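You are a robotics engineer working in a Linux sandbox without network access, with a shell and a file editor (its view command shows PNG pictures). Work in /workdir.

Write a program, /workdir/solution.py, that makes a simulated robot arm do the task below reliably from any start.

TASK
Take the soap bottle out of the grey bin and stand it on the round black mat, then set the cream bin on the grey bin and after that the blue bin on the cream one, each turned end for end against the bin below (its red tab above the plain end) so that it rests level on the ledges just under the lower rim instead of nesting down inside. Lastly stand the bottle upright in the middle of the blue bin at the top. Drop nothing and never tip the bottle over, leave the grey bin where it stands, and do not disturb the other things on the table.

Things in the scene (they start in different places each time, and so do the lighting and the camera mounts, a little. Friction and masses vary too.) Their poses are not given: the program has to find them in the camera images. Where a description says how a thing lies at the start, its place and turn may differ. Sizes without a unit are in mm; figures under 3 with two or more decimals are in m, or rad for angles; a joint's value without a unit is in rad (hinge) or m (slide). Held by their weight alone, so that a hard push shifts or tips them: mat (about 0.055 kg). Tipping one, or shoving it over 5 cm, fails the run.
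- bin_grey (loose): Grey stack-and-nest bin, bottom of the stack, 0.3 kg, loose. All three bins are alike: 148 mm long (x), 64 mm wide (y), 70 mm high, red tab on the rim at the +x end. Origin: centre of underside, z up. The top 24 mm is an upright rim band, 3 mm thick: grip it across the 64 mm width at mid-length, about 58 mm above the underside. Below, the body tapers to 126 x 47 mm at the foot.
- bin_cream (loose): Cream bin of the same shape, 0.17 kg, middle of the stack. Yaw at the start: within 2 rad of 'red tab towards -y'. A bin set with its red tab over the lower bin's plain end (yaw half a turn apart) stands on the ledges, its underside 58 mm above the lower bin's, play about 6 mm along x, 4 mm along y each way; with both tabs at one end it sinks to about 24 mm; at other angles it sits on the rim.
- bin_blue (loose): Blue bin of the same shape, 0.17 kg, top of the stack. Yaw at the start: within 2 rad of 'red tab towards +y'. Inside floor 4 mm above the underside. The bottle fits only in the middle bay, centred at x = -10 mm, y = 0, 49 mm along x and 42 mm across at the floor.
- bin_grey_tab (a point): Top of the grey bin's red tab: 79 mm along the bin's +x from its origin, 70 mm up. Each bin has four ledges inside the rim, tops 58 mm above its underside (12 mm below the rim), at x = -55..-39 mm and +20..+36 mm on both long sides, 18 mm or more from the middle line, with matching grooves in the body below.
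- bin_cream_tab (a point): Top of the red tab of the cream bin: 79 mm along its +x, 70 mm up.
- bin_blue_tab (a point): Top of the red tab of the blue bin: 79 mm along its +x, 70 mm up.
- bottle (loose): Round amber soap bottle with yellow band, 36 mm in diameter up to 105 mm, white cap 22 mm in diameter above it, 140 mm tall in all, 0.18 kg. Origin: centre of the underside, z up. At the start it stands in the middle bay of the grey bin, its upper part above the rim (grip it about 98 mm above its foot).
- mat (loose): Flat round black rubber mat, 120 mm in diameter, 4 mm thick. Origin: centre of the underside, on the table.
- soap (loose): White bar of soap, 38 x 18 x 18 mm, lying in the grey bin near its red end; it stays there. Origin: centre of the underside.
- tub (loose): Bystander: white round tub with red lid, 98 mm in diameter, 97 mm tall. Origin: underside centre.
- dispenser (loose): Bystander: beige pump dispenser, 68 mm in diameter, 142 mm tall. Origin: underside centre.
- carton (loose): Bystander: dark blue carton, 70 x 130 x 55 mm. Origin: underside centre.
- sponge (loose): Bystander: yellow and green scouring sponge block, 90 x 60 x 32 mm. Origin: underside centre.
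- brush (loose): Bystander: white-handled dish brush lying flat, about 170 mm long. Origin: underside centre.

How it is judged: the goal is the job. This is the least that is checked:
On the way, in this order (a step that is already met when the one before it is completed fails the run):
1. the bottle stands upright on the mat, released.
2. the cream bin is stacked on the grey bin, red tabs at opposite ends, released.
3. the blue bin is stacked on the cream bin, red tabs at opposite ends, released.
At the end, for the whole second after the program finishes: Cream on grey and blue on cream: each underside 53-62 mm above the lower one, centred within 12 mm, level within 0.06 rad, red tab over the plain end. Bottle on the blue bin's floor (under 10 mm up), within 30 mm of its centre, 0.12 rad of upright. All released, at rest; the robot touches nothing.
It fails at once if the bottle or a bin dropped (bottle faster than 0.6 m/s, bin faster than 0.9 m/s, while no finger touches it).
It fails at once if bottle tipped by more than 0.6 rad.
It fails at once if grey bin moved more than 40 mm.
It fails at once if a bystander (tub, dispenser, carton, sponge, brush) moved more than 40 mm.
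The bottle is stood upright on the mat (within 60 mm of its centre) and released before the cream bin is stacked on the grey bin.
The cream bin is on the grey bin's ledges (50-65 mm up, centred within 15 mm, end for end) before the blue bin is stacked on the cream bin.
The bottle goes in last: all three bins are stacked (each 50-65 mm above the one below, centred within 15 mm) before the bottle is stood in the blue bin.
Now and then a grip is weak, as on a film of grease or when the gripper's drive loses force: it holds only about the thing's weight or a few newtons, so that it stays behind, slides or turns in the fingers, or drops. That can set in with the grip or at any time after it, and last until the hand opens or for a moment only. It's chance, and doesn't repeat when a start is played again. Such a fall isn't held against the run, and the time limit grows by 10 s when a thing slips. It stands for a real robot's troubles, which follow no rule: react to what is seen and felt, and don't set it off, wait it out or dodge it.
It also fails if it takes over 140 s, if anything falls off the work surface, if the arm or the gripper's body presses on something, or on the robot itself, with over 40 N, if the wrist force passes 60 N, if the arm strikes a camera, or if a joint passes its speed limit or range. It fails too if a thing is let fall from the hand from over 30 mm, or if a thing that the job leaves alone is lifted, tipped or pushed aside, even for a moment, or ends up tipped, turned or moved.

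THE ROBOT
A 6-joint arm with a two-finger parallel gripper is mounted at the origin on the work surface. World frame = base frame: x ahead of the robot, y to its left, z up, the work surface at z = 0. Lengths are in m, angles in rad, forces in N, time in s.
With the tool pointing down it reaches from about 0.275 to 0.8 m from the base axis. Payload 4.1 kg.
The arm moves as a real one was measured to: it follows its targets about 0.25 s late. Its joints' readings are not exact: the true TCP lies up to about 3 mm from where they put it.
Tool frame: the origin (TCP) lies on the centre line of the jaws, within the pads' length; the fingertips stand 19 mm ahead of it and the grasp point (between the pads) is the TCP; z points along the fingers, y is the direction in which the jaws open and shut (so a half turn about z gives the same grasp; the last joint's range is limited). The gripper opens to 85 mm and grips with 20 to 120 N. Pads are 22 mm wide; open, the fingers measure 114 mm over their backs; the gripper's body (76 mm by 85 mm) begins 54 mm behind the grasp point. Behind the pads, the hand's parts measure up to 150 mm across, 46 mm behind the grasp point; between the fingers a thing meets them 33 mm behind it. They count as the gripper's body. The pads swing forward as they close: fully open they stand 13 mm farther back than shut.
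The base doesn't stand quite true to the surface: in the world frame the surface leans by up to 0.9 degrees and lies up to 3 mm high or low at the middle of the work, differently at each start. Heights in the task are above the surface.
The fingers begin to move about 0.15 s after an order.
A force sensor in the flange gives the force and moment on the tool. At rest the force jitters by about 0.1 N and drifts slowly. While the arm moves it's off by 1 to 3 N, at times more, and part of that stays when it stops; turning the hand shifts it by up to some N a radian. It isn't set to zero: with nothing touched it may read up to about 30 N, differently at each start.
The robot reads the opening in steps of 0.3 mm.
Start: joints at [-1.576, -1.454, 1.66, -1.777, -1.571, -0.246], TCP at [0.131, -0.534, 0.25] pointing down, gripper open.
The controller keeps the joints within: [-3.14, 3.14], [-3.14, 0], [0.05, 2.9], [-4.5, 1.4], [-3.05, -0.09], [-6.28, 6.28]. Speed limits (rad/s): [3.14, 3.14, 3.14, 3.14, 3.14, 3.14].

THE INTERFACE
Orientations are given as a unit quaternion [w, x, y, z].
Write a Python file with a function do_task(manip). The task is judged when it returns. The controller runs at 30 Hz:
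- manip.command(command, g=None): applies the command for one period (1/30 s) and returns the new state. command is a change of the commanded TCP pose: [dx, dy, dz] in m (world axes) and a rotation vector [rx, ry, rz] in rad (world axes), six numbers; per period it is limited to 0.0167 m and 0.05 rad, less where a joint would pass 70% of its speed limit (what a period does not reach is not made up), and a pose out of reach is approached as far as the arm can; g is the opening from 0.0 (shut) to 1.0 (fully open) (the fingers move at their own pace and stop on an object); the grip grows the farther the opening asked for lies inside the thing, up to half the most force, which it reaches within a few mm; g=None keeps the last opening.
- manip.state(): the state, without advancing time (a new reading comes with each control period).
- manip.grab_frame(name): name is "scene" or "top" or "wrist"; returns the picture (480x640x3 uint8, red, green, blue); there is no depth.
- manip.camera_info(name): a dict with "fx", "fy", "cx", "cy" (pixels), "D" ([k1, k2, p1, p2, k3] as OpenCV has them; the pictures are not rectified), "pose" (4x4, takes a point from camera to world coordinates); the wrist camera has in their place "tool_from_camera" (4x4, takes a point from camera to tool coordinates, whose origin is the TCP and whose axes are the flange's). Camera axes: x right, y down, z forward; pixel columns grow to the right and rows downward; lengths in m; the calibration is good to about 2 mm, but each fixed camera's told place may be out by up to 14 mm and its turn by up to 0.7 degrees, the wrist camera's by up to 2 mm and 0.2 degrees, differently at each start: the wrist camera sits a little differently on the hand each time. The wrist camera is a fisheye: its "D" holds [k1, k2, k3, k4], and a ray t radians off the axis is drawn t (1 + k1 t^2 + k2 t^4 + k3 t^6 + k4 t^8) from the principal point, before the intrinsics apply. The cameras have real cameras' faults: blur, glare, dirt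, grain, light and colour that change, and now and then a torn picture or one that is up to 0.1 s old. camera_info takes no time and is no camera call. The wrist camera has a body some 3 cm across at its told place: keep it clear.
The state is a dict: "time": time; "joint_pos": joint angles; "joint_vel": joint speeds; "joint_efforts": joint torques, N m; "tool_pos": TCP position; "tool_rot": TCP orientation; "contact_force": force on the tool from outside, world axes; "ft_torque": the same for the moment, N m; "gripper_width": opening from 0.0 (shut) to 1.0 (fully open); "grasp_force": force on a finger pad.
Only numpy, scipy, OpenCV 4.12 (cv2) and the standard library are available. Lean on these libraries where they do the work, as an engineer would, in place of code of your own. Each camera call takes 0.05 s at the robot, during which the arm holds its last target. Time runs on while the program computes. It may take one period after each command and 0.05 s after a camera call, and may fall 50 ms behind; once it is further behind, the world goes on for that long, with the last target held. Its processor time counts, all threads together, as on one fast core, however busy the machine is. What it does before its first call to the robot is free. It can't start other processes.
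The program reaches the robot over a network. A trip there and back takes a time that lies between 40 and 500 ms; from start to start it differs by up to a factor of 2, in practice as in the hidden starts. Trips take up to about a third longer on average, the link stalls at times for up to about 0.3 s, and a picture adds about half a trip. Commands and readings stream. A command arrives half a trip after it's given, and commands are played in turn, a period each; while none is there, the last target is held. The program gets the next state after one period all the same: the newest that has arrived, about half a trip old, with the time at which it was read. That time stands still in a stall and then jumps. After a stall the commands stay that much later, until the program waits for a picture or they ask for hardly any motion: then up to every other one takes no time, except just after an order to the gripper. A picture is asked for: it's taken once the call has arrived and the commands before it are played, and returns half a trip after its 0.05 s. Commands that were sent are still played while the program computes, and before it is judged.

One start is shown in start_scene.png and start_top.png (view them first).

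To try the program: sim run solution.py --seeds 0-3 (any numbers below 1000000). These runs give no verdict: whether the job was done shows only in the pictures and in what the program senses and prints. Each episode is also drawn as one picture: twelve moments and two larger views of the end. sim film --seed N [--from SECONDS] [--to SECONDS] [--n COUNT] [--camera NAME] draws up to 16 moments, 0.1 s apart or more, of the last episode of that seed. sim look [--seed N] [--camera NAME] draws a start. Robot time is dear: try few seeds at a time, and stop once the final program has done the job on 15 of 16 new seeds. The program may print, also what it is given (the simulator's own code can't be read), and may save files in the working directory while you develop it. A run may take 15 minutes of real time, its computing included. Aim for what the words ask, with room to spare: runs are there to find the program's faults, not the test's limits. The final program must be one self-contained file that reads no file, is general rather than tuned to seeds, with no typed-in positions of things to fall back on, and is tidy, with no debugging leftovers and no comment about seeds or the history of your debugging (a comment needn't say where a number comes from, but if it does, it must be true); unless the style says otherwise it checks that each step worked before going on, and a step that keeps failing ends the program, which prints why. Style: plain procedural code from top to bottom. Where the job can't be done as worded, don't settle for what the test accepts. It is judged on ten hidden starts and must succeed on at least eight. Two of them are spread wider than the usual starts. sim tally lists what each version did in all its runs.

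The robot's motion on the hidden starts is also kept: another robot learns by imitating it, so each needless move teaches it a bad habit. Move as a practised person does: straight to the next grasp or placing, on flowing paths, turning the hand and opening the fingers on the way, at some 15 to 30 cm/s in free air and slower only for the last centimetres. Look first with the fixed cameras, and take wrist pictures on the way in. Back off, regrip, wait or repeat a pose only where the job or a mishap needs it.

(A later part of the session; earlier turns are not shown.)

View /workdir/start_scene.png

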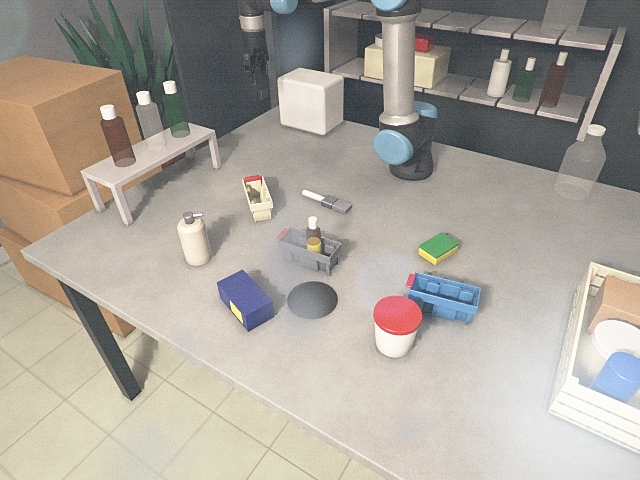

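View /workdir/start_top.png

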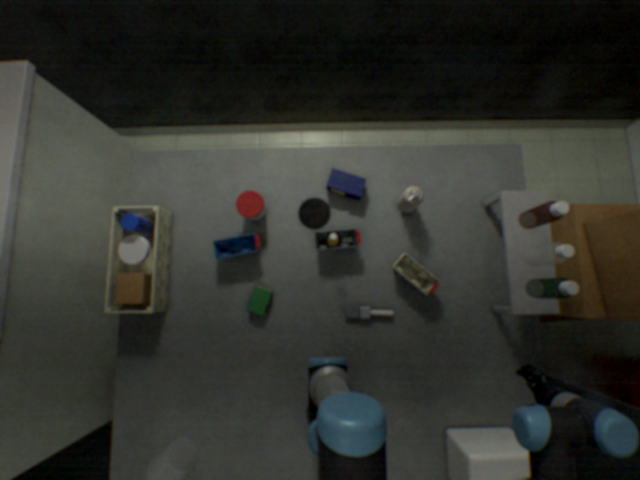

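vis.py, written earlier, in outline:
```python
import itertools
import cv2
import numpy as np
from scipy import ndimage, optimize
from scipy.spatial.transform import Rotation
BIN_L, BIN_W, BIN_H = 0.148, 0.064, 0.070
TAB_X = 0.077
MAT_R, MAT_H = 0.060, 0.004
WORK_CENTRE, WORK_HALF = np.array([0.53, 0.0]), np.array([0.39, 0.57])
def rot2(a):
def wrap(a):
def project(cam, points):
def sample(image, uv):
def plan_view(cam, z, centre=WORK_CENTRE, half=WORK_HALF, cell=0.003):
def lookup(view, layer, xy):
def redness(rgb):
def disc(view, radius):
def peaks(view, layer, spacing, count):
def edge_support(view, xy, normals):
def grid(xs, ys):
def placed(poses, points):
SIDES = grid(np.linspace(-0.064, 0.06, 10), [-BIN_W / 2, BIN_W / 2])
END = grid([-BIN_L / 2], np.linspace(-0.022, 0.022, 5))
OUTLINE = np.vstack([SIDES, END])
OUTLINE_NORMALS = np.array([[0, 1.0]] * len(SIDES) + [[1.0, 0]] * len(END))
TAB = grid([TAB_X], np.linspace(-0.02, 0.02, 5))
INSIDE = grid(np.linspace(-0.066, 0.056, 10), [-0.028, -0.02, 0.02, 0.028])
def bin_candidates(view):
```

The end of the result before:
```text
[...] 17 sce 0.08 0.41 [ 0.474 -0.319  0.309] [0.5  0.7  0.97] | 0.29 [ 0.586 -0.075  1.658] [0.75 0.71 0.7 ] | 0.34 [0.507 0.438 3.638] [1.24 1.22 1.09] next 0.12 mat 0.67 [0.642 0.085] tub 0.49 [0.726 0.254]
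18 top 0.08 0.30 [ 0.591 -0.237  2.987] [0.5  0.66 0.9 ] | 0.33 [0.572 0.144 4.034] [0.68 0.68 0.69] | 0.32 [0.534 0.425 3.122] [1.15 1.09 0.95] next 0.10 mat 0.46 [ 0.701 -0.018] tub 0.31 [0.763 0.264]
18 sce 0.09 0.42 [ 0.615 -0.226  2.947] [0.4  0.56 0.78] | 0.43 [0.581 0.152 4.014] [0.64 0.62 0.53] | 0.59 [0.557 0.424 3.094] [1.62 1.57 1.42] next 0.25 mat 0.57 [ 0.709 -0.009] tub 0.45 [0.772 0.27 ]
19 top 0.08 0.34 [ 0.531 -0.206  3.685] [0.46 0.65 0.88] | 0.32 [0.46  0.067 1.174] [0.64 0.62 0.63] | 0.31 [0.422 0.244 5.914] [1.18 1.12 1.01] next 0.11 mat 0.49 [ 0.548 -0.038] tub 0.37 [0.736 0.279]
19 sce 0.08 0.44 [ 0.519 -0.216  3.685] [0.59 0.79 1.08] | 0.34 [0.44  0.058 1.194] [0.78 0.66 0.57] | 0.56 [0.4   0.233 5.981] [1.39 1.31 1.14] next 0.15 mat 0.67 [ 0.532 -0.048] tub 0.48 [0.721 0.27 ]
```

```bash
cd /workdir; cat > mot0.py <<'E'

import pickle
LOG={'pics':[],'st':[]}
def hand_pose(s):
    w,x,y,z=s['tool_rot']; T=np.eye(4); T[:3,:3]=Rotation.from_quat([x,y,z,w]).as_matrix(); T[:3,3]=s['tool_pos']; return T
def step(arm,pose,g=None):
    d=pose-arm['cmd']; arm['cmd']=pose.copy()
    s=arm['m'].command([d[0],d[1],d[2],0,0,d[3]],g); LOG['st'].append((pose.copy(),g,s)); return s
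def go(arm,pose,v=.25,g=None):
    a=arm['cmd'].copy(); d=np.array(pose)-a
    n=int(30*1.57*max(np.linalg.norm(d[:3])/v,abs(d[3])/1.4,.2))+1
    for i in range(1,n+1): step(arm,a+d*(1-np.cos(np.pi*i/n))/2,g)
def wait(arm,t,g=None):
    for i in range(int(t*30)): s=step(arm,arm['cmd'],g)
    return s
def pic(arm,name,tag=None):
    m=arm['m']; cam=dict(m.camera_info(name)); cam['image']=m.grab_frame(name); s=m.state()
    if name=='wrist': cam['pose']=hand_pose(s)@cam['tool_from_camera']
    cam['state']=s; cam['tag']=tag; cam['i']=len(LOG['st']); LOG['pics'].append(cam); return cam
def coarse(arm):
    c=bin_candidates(plan_view(pic(arm,'top'),.07))[:3]
    c.sort(key=lambda f:f[2][0]-f[2][2]); blue=c[0]; grey,cream=sorted(c[1:],key=lambda f:f[2].sum())
    return dict(grey=grey[1],cream=cream[1],blue=blue[1])
def save():
    tag='%06d'%(int(abs(LOG['pics'][0]['pose'][0][3])*1e9)%1000000); print('TAG',tag)
    pickle.dump(LOG,open('/workdir/d/s%s.pkl'%tag,'wb'))
E
cat vis.py mot0.py > probe.py; cat >> probe.py <<'E'
def do_task(m):
    s=m.state(); T=hand_pose(s)
    arm=dict(m=m,cmd=np.r_[s['tool_pos'],np.arctan2(T[1,0],T[0,0])])
    b=coarse(arm)
    go(arm,[.3,-.35,.27,arm['cmd'][3]])
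    for n,p in sorted(b.items(),key=lambda f:f[1][1]):
        yaw=arm['cmd'][3]+wrap(2*(p[2]-arm['cmd'][3]))/2
        go(arm,[p[0],p[1],.19,yaw]); wait(arm,.7); pic(arm,'wrist',(n,p))
        if n=='grey': go(arm,[p[0],p[1],.19,yaw+1.57])
        else: go(arm,[p[0],p[1],.135,yaw])
        wait(arm,.7); pic(arm,'wrist',(n,p))
        go(arm,[p[0],p[1],.19,arm['cmd'][3]])
    save()
E
cat > run.sh <<'E'
#!/bin/bash
# usage: run.sh program seeds prefix
sim run $1 --seeds $2 > o.txt; cat o.txt
awk '/^seed/{s=$2} /TAG/{print s,$2}' o.txt | while read s tag; do mv d/s$tag.pkl d/$3${s%:}.pkl; done
E
chmod +x run.sh; time ./run.sh probe.py 0-2 hov
python3 -c "
import pickle,cv2,numpy as np
D=[pickle.load(open('d/hov%d.pkl'%i,'rb')) for i in range(3)]
cv2.imwrite('v.png',cv2.resize(np.vstack([np.hstack([p['image'][120:380,220:420] for p in d['pics'][1:]]) for d in D])[...,::-1],None,fx=1.7,fy=1.7,interpolation=cv2.INTER_CUBIC))"
```

View /workdir/v.png

```text
seed 0: ran (21.9 s)
  peaks (forces smoothed over 0.04 s; joint_speed as a share of its limit): {'wrist_N': 0.98, 'joint_speed': 0.43}
  printed:
    TAG 001352
seed 1: ran (19.88 s)
  peaks (forces smoothed over 0.04 s; joint_speed as a share of its limit): {'wrist_N': 0.98, 'joint_speed': 0.43}
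  printed:
    TAG 458866
seed 2: ran (22.9 s)
  peaks (forces smoothed over 0.04 s; joint_speed as a share of its limit): {'wrist_N': 0.99, 'joint_speed': 0.42}
  printed:
    TAG 475367
seed 0 drawn, picture: /workdir/pics/film_23_0.png
seed 1 drawn, picture: /workdir/pics/film_23_1.png
seed 2 drawn, picture: /workdir/pics/film_23_2.png
3 run

real	0m24.286s
user	0m0.041s
sys	0m0.007s
```

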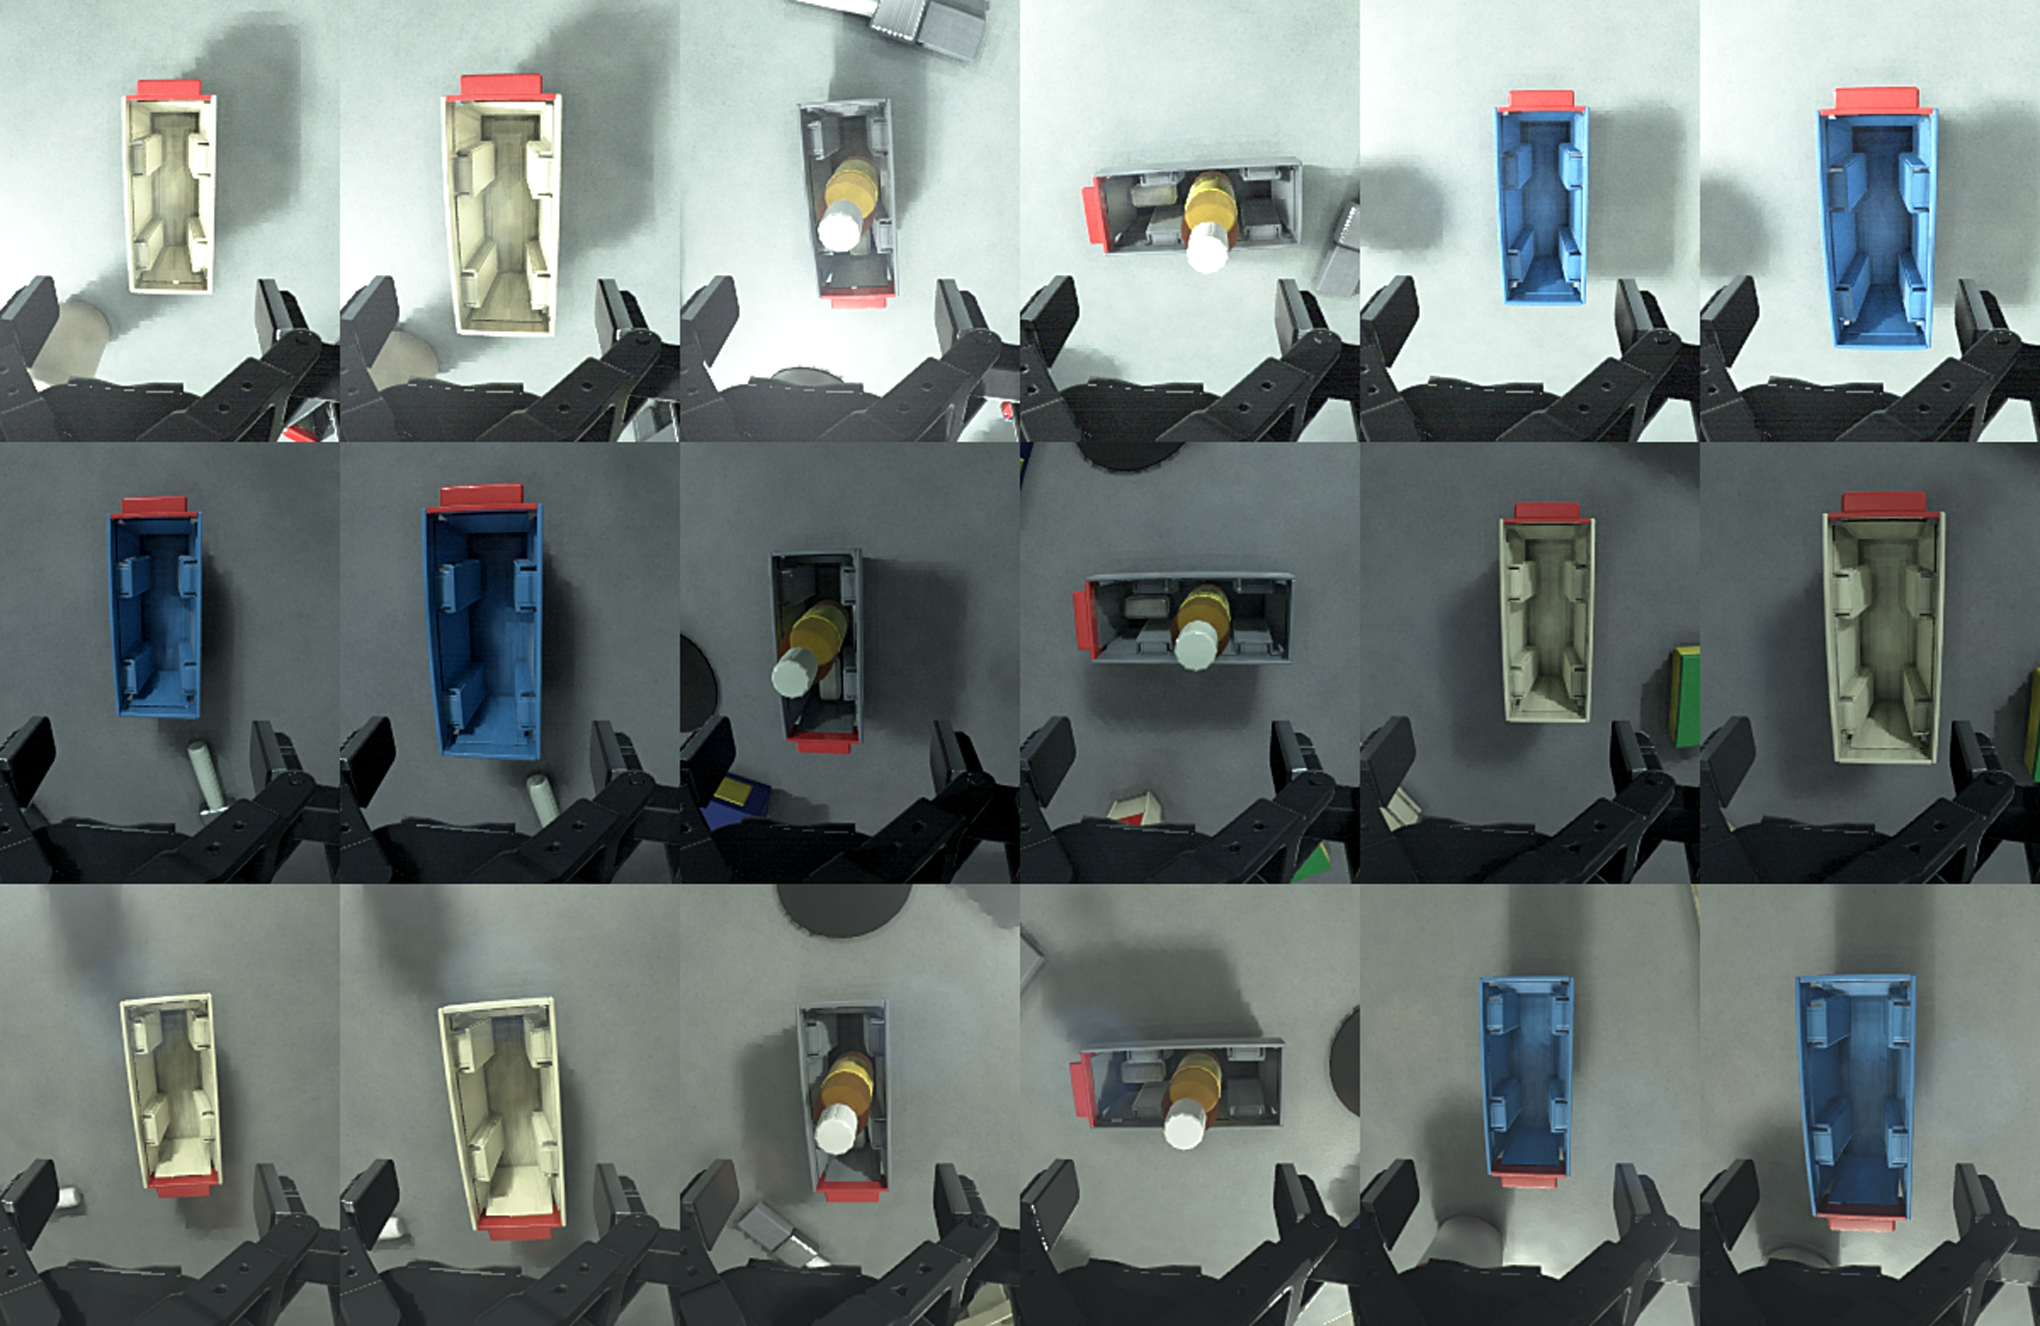

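```bash
cd /workdir; cat > t3.py <<'E'
import pickle,time
from vis import *
np.set_printoptions(precision=4,suppress=True,linewidth=200)
ims=[]
for i in range(3):
    d=pickle.load(open('d/hov%d.pkl'%i,'rb')); r=[]
    for cam in d['pics'][2::2]:
        n,p=cam['tag']; v=plan_view(cam,.07,p[:2],np.array([.15,.15]),.002); c=bin_candidates(v); print(n,c[0],c[1][0],c[0][1]-p)
        P=c[0][1]; X,Y=np.meshgrid(np.arange(-.1,.1,.0003),np.arange(-.05,.05,.0003))
        xy=placed(P[None],np.c_[X.ravel(),Y.ravel()])[0].reshape(X.shape+(2,))
        im=cv2.remap(cam['image'],project(cam,np.dstack([xy,X*0+.07])).astype(np.float32),None,cv2.INTER_CUBIC)
        for x in np.arange(-.09,.1,.01):
            for y in np.arange(-.04,.05,.01): cv2.circle(im,(int((x+.1)/.0003),int((y+.05)/.0003)),1,(0,255,0),-1)
        r.append(im)
    ims.append(np.hstack(r))
    st=d['st']; k=d['pics'][1]['i']
    for c,g,s in st[k-30:k+3:2]: print('%.2f'%s['time'],(c[:3]-s['tool_pos'])*1e3,np.round(s['contact_force'],1),abs(s['joint_vel']).max().round(3))
    print(d['pics'][1]['state']['time'],(st[k-1][0][:3]-d['pics'][1]['state']['tool_pos'])*1e3)
    F=np.array([s['contact_force'] for c,g,s in st]);print(np.round(F[::12,2]-F[0,2],1))
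cv2.imwrite('v.png',np.vstack(ims)[...,::-1])
E
python3 t3.py; python3 -c "import matplotlib"
```

View /workdir/v.png

```text
cream (np.float32(0.43817177), array([ 0.5634, -0.3707,  4.4306]), array([1.1639, 1.0965, 1.0281], dtype=float32)) 0.18291254 [-0.0001 -0.0116 -0.02  ]
grey (np.float32(0.3490296), array([ 0.4381, -0.111 ,  0.5636]), array([0.5958, 0.6038, 0.5741], dtype=float32)) 0.15376903 [-0.0042 -0.002   0.04  ]
blue (np.float32(0.571876), array([0.5203, 0.2102, 4.8669]), array([0.4711, 0.6866, 0.9385], dtype=float32)) 0.22812808 [-0.0084  0.0008  0.    ]
3.59 [157.1094  -4.4276 -48.2905] [  4.6   8.3 -13.4] 0.739
3.67 [145.3843  -3.8692 -44.8226] [  4.1   7.1 -13.3] 0.76
3.73 [136.8902  -3.5031 -42.3121] [  5.6   7.5 -13.2] 0.765
3.78 [128.2916  -3.161  -39.7318] [  6.    6.9 -12.1] 0.761
3.85 [113.9573  -2.644  -35.4203] [  7.1   6.7 -12.6] 0.743
3.94 [ 93.3525  -1.9608 -29.1504] [  5.9   7.7 -14.8] 0.701
3.99 [ 82.4981  -1.6333 -25.8426] [  6.1   8.2 -12.2] 0.671
4.02 [ 77.2188  -1.4781 -24.2233] [  6.1   8.6 -12.6] 0.655
4.08 [ 63.7061  -1.1179 -20.0611] [  7.5   5.5 -13.1] 0.603
4.20 [ 42.5594  -0.6104 -13.4858] [  8.2   5.8 -12.2] 0.498
4.25 [ 34.6712  -0.4519 -11.0008] [  7.9   5.8 -12.5] 0.452
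4.29 [28.6982 -0.3434 -9.123 ] [  7.2   6.7 -13.2] 0.406
4.36 [20.4001 -0.2119 -6.4849] [  7.5   6.3 -14.2] 0.336
4.45 [11.6677 -0.1023 -3.6744] [  8.3   6.6 -14.1] 0.232
4.53 [ 6.9098 -0.059  -2.1774] [  8.    6.8 -13.3] 0.147
5.33 [ 0.0077  0.0024 -1.1159] [  7.1   6.1 -13.2] 0.003
5.40 [ 0.0068  0.0033 -9.4978] [  7.1   6.3 -13.5] 0.003
5.3 [ 0.0153  0.0059 -0.0041]
[ 0.   0.  -1.4 -0.4 -0.2 -0.4 -0.4  0.2 -1.  -0.2 -1.  -0.1  0.9 -0.3 -0.2 -0.1 -0.9 -0.6 -0.2 -1.1  0.1 -0.3 -0.1 -1.  -0.3 -0.7 -0.3 -0.2 -0.2 -0.6 -1.  -0.2  0.3 -0.1 -1.  -0.9  0.5 -0.1]
blue (np.float32(0.69990325), array([ 0.3651, -0.2556,  4.7997]), array([0.4929, 0.8031, 1.0719], dtype=float32)) 0.15018634 [ 0.0128 -0.0218  0.    ]
grey (np.float32(0.5937492), array([0.5646, 0.053 , 0.5636]), array([0.6403, 0.6569, 0.6059], dtype=float32)) 0.14883284 [ 0.0173 -0.0165  0.    ]
cream (np.float32(0.8517209), array([0.4539, 0.3123, 5.6923]), array([1.3745, 1.2689, 1.1693], dtype=float32)) 0.38415718 [ 0.0094 -0.0198  0.    ]
2.66 [ 42.8429  93.8757 -63.2326] [ 1.  -8.2 -2.3] 0.189
2.73 [ 44.2157  97.7412 -66.4289] [ 0.8 -9.2 -2.8] 0.262
2.82 [ 42.6382  95.0937 -64.9602] [ 0.2 -8.6 -2. ] 0.381
2.88 [ 40.3713  90.6182 -61.9962] [-0.1 -7.7 -2.7] 0.458
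2.95 [ 36.3232  82.1709 -56.2186] [-0.8 -8.8 -2.6] 0.522
3.02 [ 31.2621  71.3882 -48.7964] [ 1.3 -8.2 -3.5] 0.565
3.04 [ 29.3035  67.1809 -45.8925] [ 0.5 -8.8 -3.8] 0.573
3.10 [ 24.6913  57.2192 -39.0277] [ 0.6 -8.1 -3.6] 0.591
3.14 [ 21.447   50.1218 -34.1273] [ 0.7 -7.5 -3.1] 0.586
3.21 [ 16.4947  39.126  -26.5671] [ 2.3 -8.1 -5.6] 0.557
3.34 [  8.2703  20.2818 -13.6721] [-0.  -7.6 -4.6] 0.422
3.41 [ 5.3489 13.3147 -8.9501] [ 1.7 -7.6 -3.3] 0.318
3.48 [ 3.1217  7.8424 -5.2606] [ 1.4 -7.2 -4.2] 0.202
3.53 [ 2.1454  5.4131 -3.6359] [-0.3 -7.3 -4.1] 0.148
3.60 [ 1.26    3.2867 -2.2354] [ 0.9 -7.9 -4.4] 0.093
4.21 [ 0.0071  0.0201 -1.1245] [ 0.3 -7.7 -3.7] 0.003
4.28 [ 0.0008  0.0125 -9.5035] [ 0.2 -7.6 -3.7] 0.004
4.1833 [ 0.0119  0.0296 -0.0198]
[ 0.  -0.1  0.1 -1.2 -0.9  0.6  1.3  0.2 -1.1 -0.3 -0.6  0.5 -0.6  1.  -0.5 -0.5  1.   1.1 -0.3  0.6  0.1 -0.8  1.5  0.2  0.  -0.4  0.7  0.6 -0.3  0.3  0.1  0.7 -0.4 -0.1  0.  -0.2]
cream (np.float32(0.6262479), array([ 0.4867, -0.3897,  3.0816]), array([1.3861, 1.3456, 1.1813], dtype=float32)) 0.10029 [-0.0045 -0.0005  0.0873]
grey (np.float32(0.44282717), array([ 0.5358, -0.0469,  4.1015]), array([0.6012, 0.617 , 0.6352], dtype=float32)) 0.11955235 [-0.0113 -0.0034  0.04  ]
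blue (np.float32(0.4468919), array([0.5217, 0.4089, 6.0414]), array([0.5746, 0.7574, 0.8732], dtype=float32)) 0.10471976 [-0.0104 -0.0026 -0.04  ]
3.13 [155.8767 -31.1892 -65.2636] [ -0.5  -2.5 -10.2] 0.494
3.26 [146.3869 -29.254  -61.5522] [ -1.5  -3.3 -12.1] 0.712
3.31 [143.7627 -28.6471 -60.541 ] [ -0.1  -4.1 -10.5] 0.79
3.38 [135.0478 -26.7378 -57.0087] [-1.3 -3.1 -9.6] 0.876
3.47 [117.9182 -23.0663 -49.9839] [ -2.3  -1.9 -10.4] 0.965
3.53 [103.9173 -20.1036 -44.2107] [  1.6  -1.1 -10.7] 1.002
3.59 [ 91.4847 -17.523  -39.0483] [  0.2  -2.3 -10.9] 1.015
3.66 [ 77.3825 -14.6308 -33.1678] [ -1.   -2.7 -11.9] 1.004
3.73 [ 62.0626 -11.5503 -26.7349] [ -0.8  -2.4 -11.4] 0.964
3.80 [ 49.31    -9.0425 -21.3288] [ 0.1 -0.  -9.7] 0.897
3.87 [ 37.6953  -6.8027 -16.3648] [ -0.4  -1.5 -10.2] 0.808
3.93 [ 27.514   -4.8869 -11.9815] [  0.9  -0.4 -10.9] 0.694
4.00 [19.0218 -3.3178 -8.2922] [  1.    0.1 -11.6] 0.563
4.07 [12.4291 -2.142  -5.3794] [  1.4  -1.3 -12.1] 0.418
4.13 [ 7.786  -1.3386 -3.3217] [ -0.8  -1.5 -11.5] 0.283
4.97 [ 0.0151  0.0011 -1.125 ] [ -0.3  -0.7 -10.8] 0.003
5.04 [ 0.0098  0.0009 -9.5008] [ -0.3  -0.5 -11. ] 0.002
4.9167 [ 0.0175  0.003  -0.0111]
[ 0.   0.1 -0.7 -0.7  0.2  0.3  0.2  1.6 -0.2  0.2  0.5  2.3 -0.  -0.1 -0.9  0.  -0.8 -0.6  0.2 -0.3 -0.1 -0.4  0.6 -0.3  0.   0.1 -0.  -0.4 -0.4  0.9  0.6 -0.5 -0.7 -0.5  0.7 -0.7  0.1  0.3  0.7
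 -0.1]
Traceback (most recent call last):
  File "<string>", line 1, in <module>
    import matplotlib
ModuleNotFoundError: No module named 'matplotlib'
```

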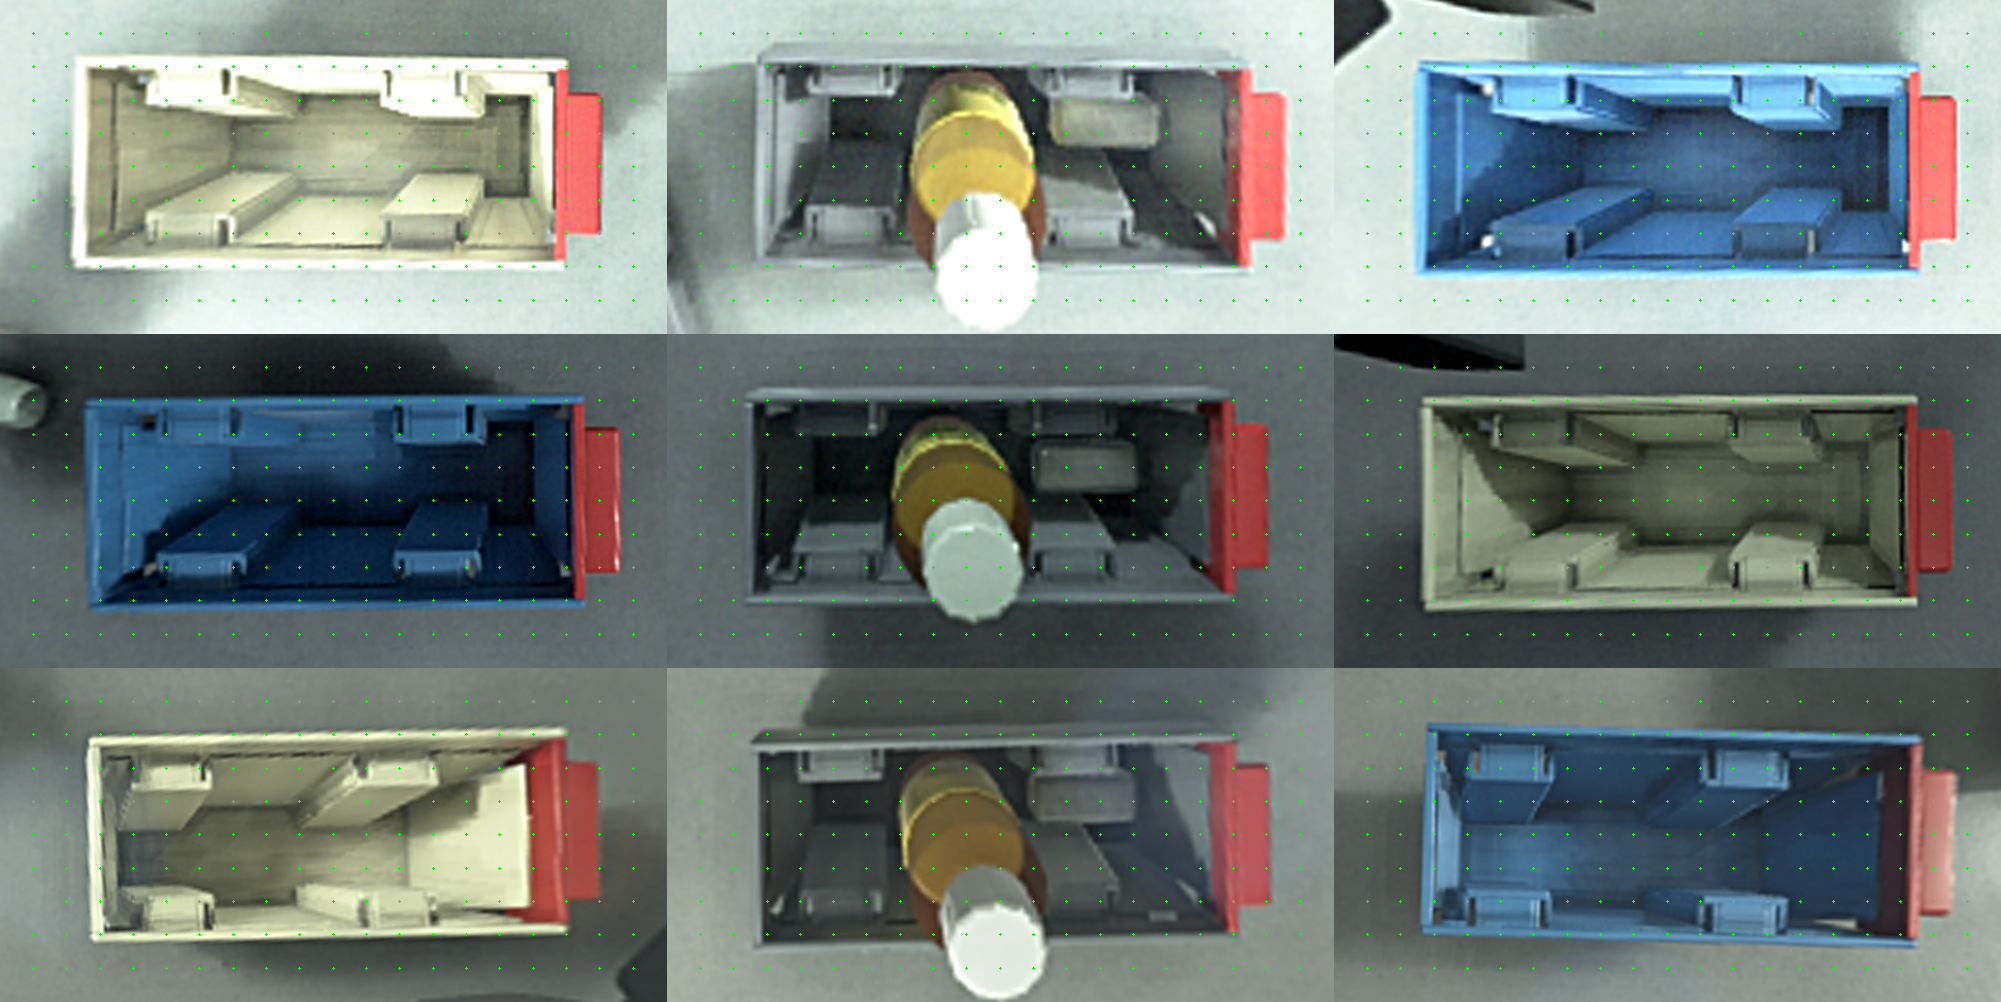

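```bash
cd /workdir; cat >> vis.py <<'E'

ANY, BRIGHT, RED, WARM = range(4)
BOTTLE_R, SHOULDER_H, CAP_R, BOTTLE_H = 0.018, 0.105, 0.011, 0.140

def frame(position=(0, 0, 0), rotvec=(0, 0, 0)):
    pose = np.eye(4)
    pose[:3, :3], pose[:3, 3] = Rotation.from_rotvec(rotvec).as_matrix(), position
    return pose

def apply(pose, points):
    return np.asarray(points) @ pose[:3, :3].T + pose[:3, 3]

def yaw_of(pose):
    return np.arctan2(pose[1, 0], pose[0, 0])

def line(a, b, outward, kind, n):
    """Rows of (point, tangent, outward direction, kind) along a straight edge."""
    tangent = np.subtract(b, a) / np.linalg.norm(np.subtract(b, a))
    return np.hstack([np.linspace(a, b, n), np.tile([*tangent, *outward, kind], (n, 1))])

def arc(radius, z, first, last, kind, n):
    a = np.linspace(first, last, n)
    c, s, zero = np.cos(a), np.sin(a), np.zeros(n)
    return np.column_stack([radius * c, radius * s, zero + z, -s, c, zero, c, s, zero, zero + kind])

def bin_edges(eye):
    x, y, z, wall, band = BIN_L / 2, BIN_W / 2, BIN_H, 0.003, 0.024
    edges = [line([-x, -0.026, z], [-x, 0.026, z], [-1, 0, 0], ANY, 14),
             line([wall - x, -0.024, z], [wall - x, 0.024, z], [1, 0, 0], BRIGHT, 10),
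             line([x + 0.010, -0.017, z], [x + 0.010, 0.017, z], [1, 0, 0], RED, 10)]
    for s in (-1, 1):
        edges += [line([-0.07, s * y, z], [0.068, s * y, z], [0, s, 0], ANY, 22),
                  line([-0.067, s * (y - wall), z], [0.064, s * (y - wall), z], [0, -s, 0], BRIGHT, 18),
                  line([x + 0.004, s * 0.021, z], [x + 0.008, s * 0.021, z], [0, s, 0], RED, 3)]
        if s * eye[1] > y + 0.015:
            edges.append(line([-0.066, s * y, z - band], [0.066, s * y, z - band], [0, s, 0], ANY, 10))
    return np.vstack(edges)

def edge_profiles(cam, uv, normals, offsets):
    """Strength of each kind of edge along each point's normal."""
    tangents = normals[:, ::-1] * [-1, 1]
    at = uv[:, None] + offsets[:, None] * normals[:, None]
    rgb = sum(sample(cam["smooth"], at + t * tangents[:, None]) for t in (-1.5, 0, 1.5)) / 3
    level = rgb.mean(-1) + 20
    slope = lambda f: np.gradient(f, offsets, axis=1)
    change = slope(rgb) / level[..., None]
    return np.sqrt(np.maximum([np.sqrt((change ** 2).mean(-1)) + change.std(-1), -change.mean(-1),
                               -slope(np.maximum(rgb[..., 0] - rgb[..., 1], 0)) / level,
                               -slope(rgb[..., 0] - rgb[..., 2]) / level], 0))

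def fit_edges(cam, model, guess, span, pivot):
    """Pose near the guess at which the model's edges lie best on the picture's, and the share that do."""
    free = np.flatnonzero(span)
    span = np.array(span, float)[free]
    pose = guess
    def moved(delta):
        full = np.zeros(6); full[free] = delta
        return pose @ frame(full[:3] + [0, 0, pivot], full[3:]) @ frame([0, 0, -pivot])
    for reach in (1.0, 0.3):
        edges = model(apply(np.linalg.inv(pose), cam["pose"][:3, 3]))
        points, rows = edges[:, :3], np.arange(len(edges))
        uv, ahead, outside = (project(cam, apply(pose, points + 0.001 * d)) for d in (0, edges[:, 3:6], edges[:, 6:9]))
        normals = (ahead - uv)[:, ::-1] * [-1, 1]
        normals *= (np.sign((normals * (outside - uv)).sum(1)) / np.linalg.norm(normals, axis=1))[:, None]
        jacobian = np.column_stack([((project(cam, apply(moved(d), points)) - uv) * normals).sum(1) * 100 for d in np.diag(span * reach) / 100])
        limit = np.ceil(np.abs(jacobian).sum(1).max()) + 6
        offsets = np.arange(-limit, limit + 0.1, 0.25)
        profiles = edge_profiles(cam, uv, normals, offsets)[edges[:, 9].astype(int), rows]
        column = lambda u: np.rint((jacobian @ u + limit) * 4).astype(int)
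        best = optimize.differential_evolution(lambda u: -profiles[rows[:, None], column(u)].mean(0), [(-1, 1)] * len(free),
                 strategy="rand1bin", popsize=30, maxiter=int(20 + 40 * reach), mutation=(0.3, 0.7), recombination=0.9, tol=0.001, polish=False, vectorized=True, updating="deferred", rng=0, x0=np.zeros(len(free))).x
        pose = moved(best * span * reach)
    nearby = ndimage.uniform_filter1d(profiles, 49, axis=1)
    return pose, np.mean((profiles > 1.25 * nearby + 0.03)[rows, column(best)])
E
cat > t4.py <<'E'
import pickle,time
from vis import *
np.set_printoptions(precision=1,suppress=True,linewidth=200)
ims=[]
for i in range(3):
    d=pickle.load(open('d/hov%d.pkl'%i,'rb')); r=[]
    for cam in d['pics'][1:]:
        t=time.process_time()
        cam['smooth']=cv2.GaussianBlur(cam['image'].astype(np.float32),(0,0),.7)
        n,p=cam['tag']; v=plan_view(cam,.07,p[:2],np.array([.15,.15]),.002); P=bin_candidates(v)[0][1]
        T,q=fit_edges(cam,bin_edges,frame([*P[:2],0],[0,0,P[2]]),[.01,.007,.012,0,0,.07],.07)
        print(i,n,T[:3,3]*1e3,'%.3f q %.2f t %.2f'%(yaw_of(T),q,time.process_time()-t))
        im=cv2.resize(cam['image'][130:340,250:400],None,fx=3,fy=3,interpolation=cv2.INTER_CUBIC)
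        for u in project(cam,apply(T,bin_edges(apply(np.linalg.inv(T),cam['pose'][:3,3]))[:,:3])): cv2.circle(im,tuple(np.rint((u-[250,130])*3+1).astype(int)),1,(255,0,255),-1)
        r.append(im)
    ims.append(np.hstack(r[1:5]))
cv2.imwrite('v.png',np.vstack(ims)[...,::-1])
E
python3 t4.py
```

View /workdir/v.png

```text
0 cream [ 563.9 -366.7   -0.4] -1.851 q 0.80 t 0.08
0 cream [ 563.3 -366.5   -0.4] -1.849 q 0.83 t 0.09
0 grey [ 443.7 -109.4   -6.8] 0.572 q 0.82 t 0.09
0 grey [ 439.3 -111.4    0.1] 0.577 q 0.59 t 0.09
0 blue [522.  208.2   3.4] -1.412 q 0.82 t 0.08
0 blue [521.8 207.9   1.5] -1.422 q 0.75 t 0.09
1 blue [ 365.9 -257.3    2.4] -1.495 q 0.97 t 0.07
1 blue [ 365.5 -257.3    2.2] -1.492 q 0.99 t 0.08
1 grey [565.6  49.5  -8.6] 0.559 q 0.78 t 0.09
1 grey [562.6  52.7  -6.2] 0.559 q 0.73 t 0.09
1 cream [454.9 312.2   1.3] -0.596 q 0.97 t 0.08
1 cream [455.  311.9   0.5] -0.597 q 0.97 t 0.08
2 cream [ 486.2 -389.1   -5.7] 3.064 q 0.98 t 0.06
2 cream [ 486.  -388.8   -6. ] 3.063 q 0.98 t 0.07
2 grey [534.5 -50.1 -10.5] -2.200 q 0.91 t 0.09
2 grey [539.3 -49.4  -7.9] -2.203 q 0.77 t 0.09
2 blue [522.8 409.2   1.1] -0.217 q 0.98 t 0.08
2 blue [522.7 408.7   0.4] -0.216 q 0.96 t 0.08
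```

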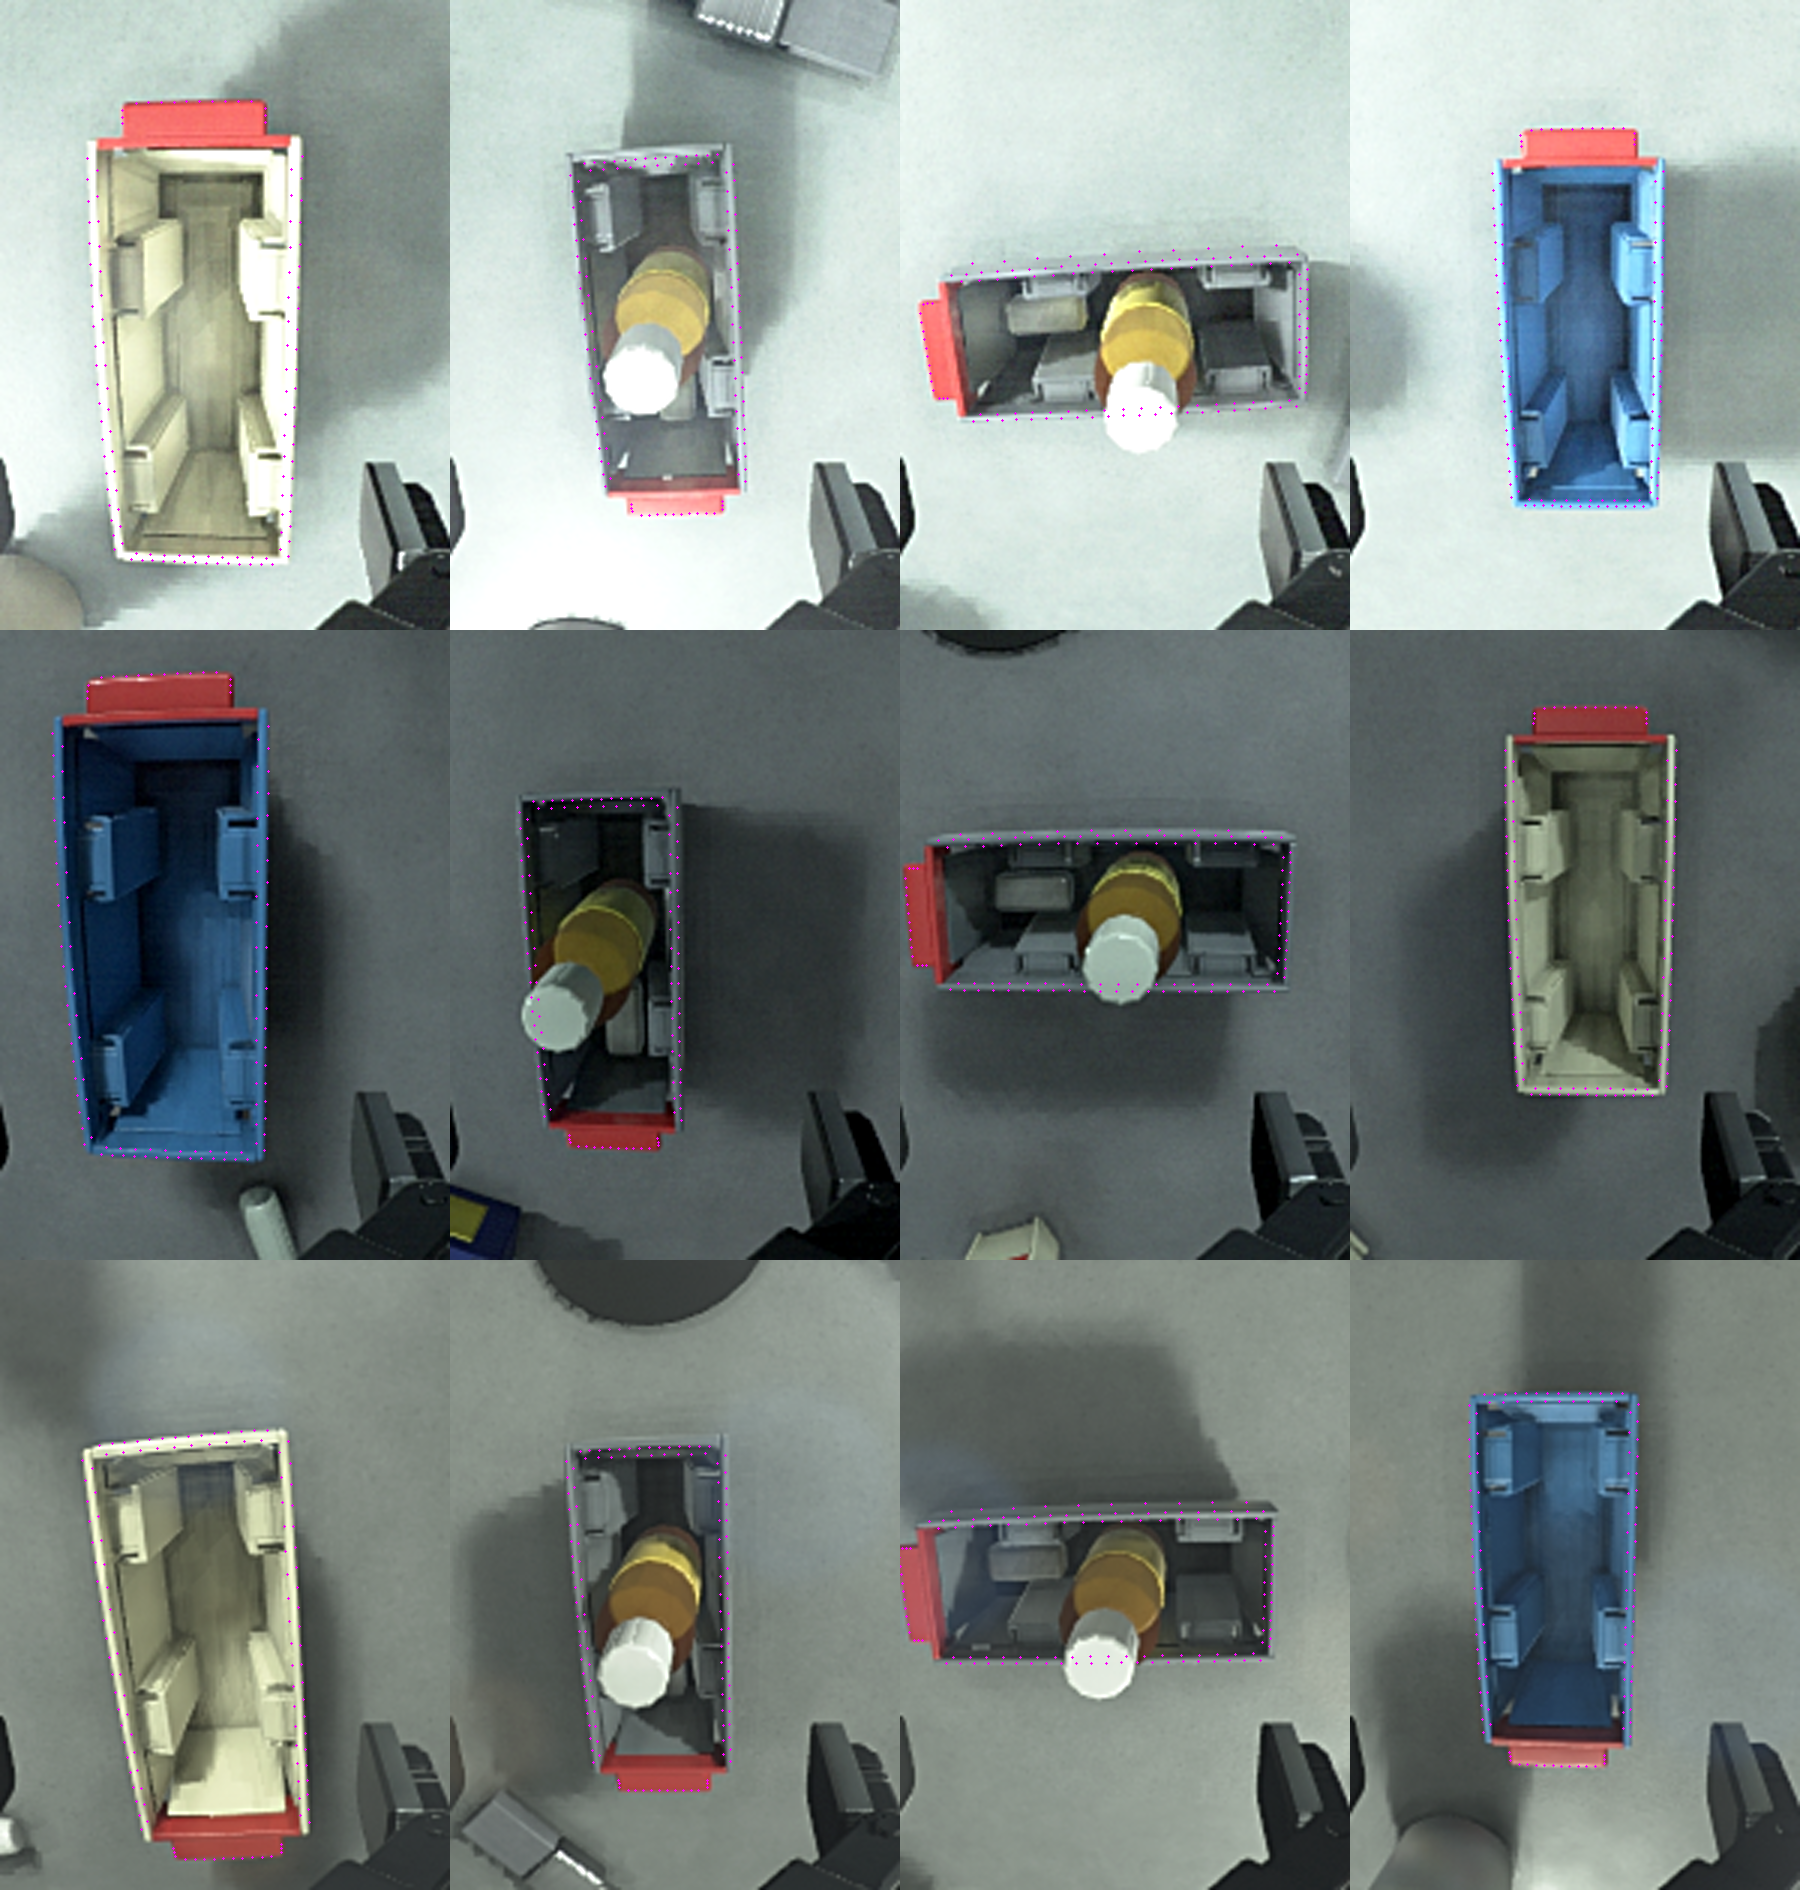

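```bash
cd /workdir; python3 - <<'E'
s=open('vis.py').read()
s=s.replace("""    return np.sqrt(np.maximum([np.sqrt((change ** 2).mean(-1)) + change.std(-1), -change.mean(-1),""","""    darker = -change.mean(-1)
    return np.sqrt(np.maximum([np.maximum(darker, -0.3 * darker) + 2 * change.std(-1), darker,""")
s=s.replace("""[0, s, 0], RED, 3)]
""","""[0, s, 0], RED, 4),
                  line([x - wall, s * (y - wall), z - 0.002], [x - 0.001, s * (y - wall), z], [0, s, 0], RED, 2)]
        edges += [line([c - 0.009, s * 0.018, 0.058], [c + 0.009, s * 0.018, 0.058], [0, -s, 0], BRIGHT, 3) for c in (-0.047, 0.028)]
        if eye[0] < x + 0.01:
            edges.append(line([x, s * 0.024, z], [x, s * 0.027, z], [1, 0, 0], RED, 2))
""")
s=s.replace("BRIGHT, 10),","BRIGHT, 16),").replace("ANY, 14","ANY, 16")
open('vis.py','w').write(s)
E
sed -i 's/(0,0),.7)/(0,0),.6)/' t4.py; python3 t4.py
```

```text
0 cream [ 564.  -366.6   -0.4] -1.849 q 0.86 t 0.11
0 cream [ 563.4 -366.6   -0.9] -1.848 q 0.89 t 0.12
0 grey [ 440.4 -112.3    0.1] 0.574 q 0.72 t 0.12
0 grey [ 439.4 -111.4    0.6] 0.577 q 0.66 t 0.10
0 blue [522.1 208.4   3.3] -1.417 q 0.91 t 0.11
0 blue [521.7 208.6   3.3] -1.421 q 0.83 t 0.11
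1 blue [ 366.  -257.1    1.8] -1.490 q 0.99 t 0.10
1 blue [ 365.6 -257.1    2.2] -1.492 q 0.99 t 0.09
1 grey [563.   47.8  -2.9] 0.562 q 0.81 t 0.10
1 grey [562.6  50.1  -1.2] 0.563 q 0.73 t 0.10
1 cream [454.8 312.4   1.6] -0.596 q 0.91 t 0.10
1 cream [455.  311.9   0.6] -0.598 q 0.91 t 0.11
2 cream [ 485.9 -389.1   -5.9] 3.062 q 0.97 t 0.09
2 cream [ 485.5 -388.8   -6.8] 3.062 q 0.95 t 0.09
2 grey [537.9 -47.7  -4.4] -2.202 q 0.75 t 0.10
2 grey [539.8 -47.9  -4.4] -2.207 q 0.71 t 0.10
2 blue [522.9 409.2   1.2] -0.217 q 0.99 t 0.10
2 blue [522.7 408.6   0.6] -0.215 q 0.97 t 0.11
```

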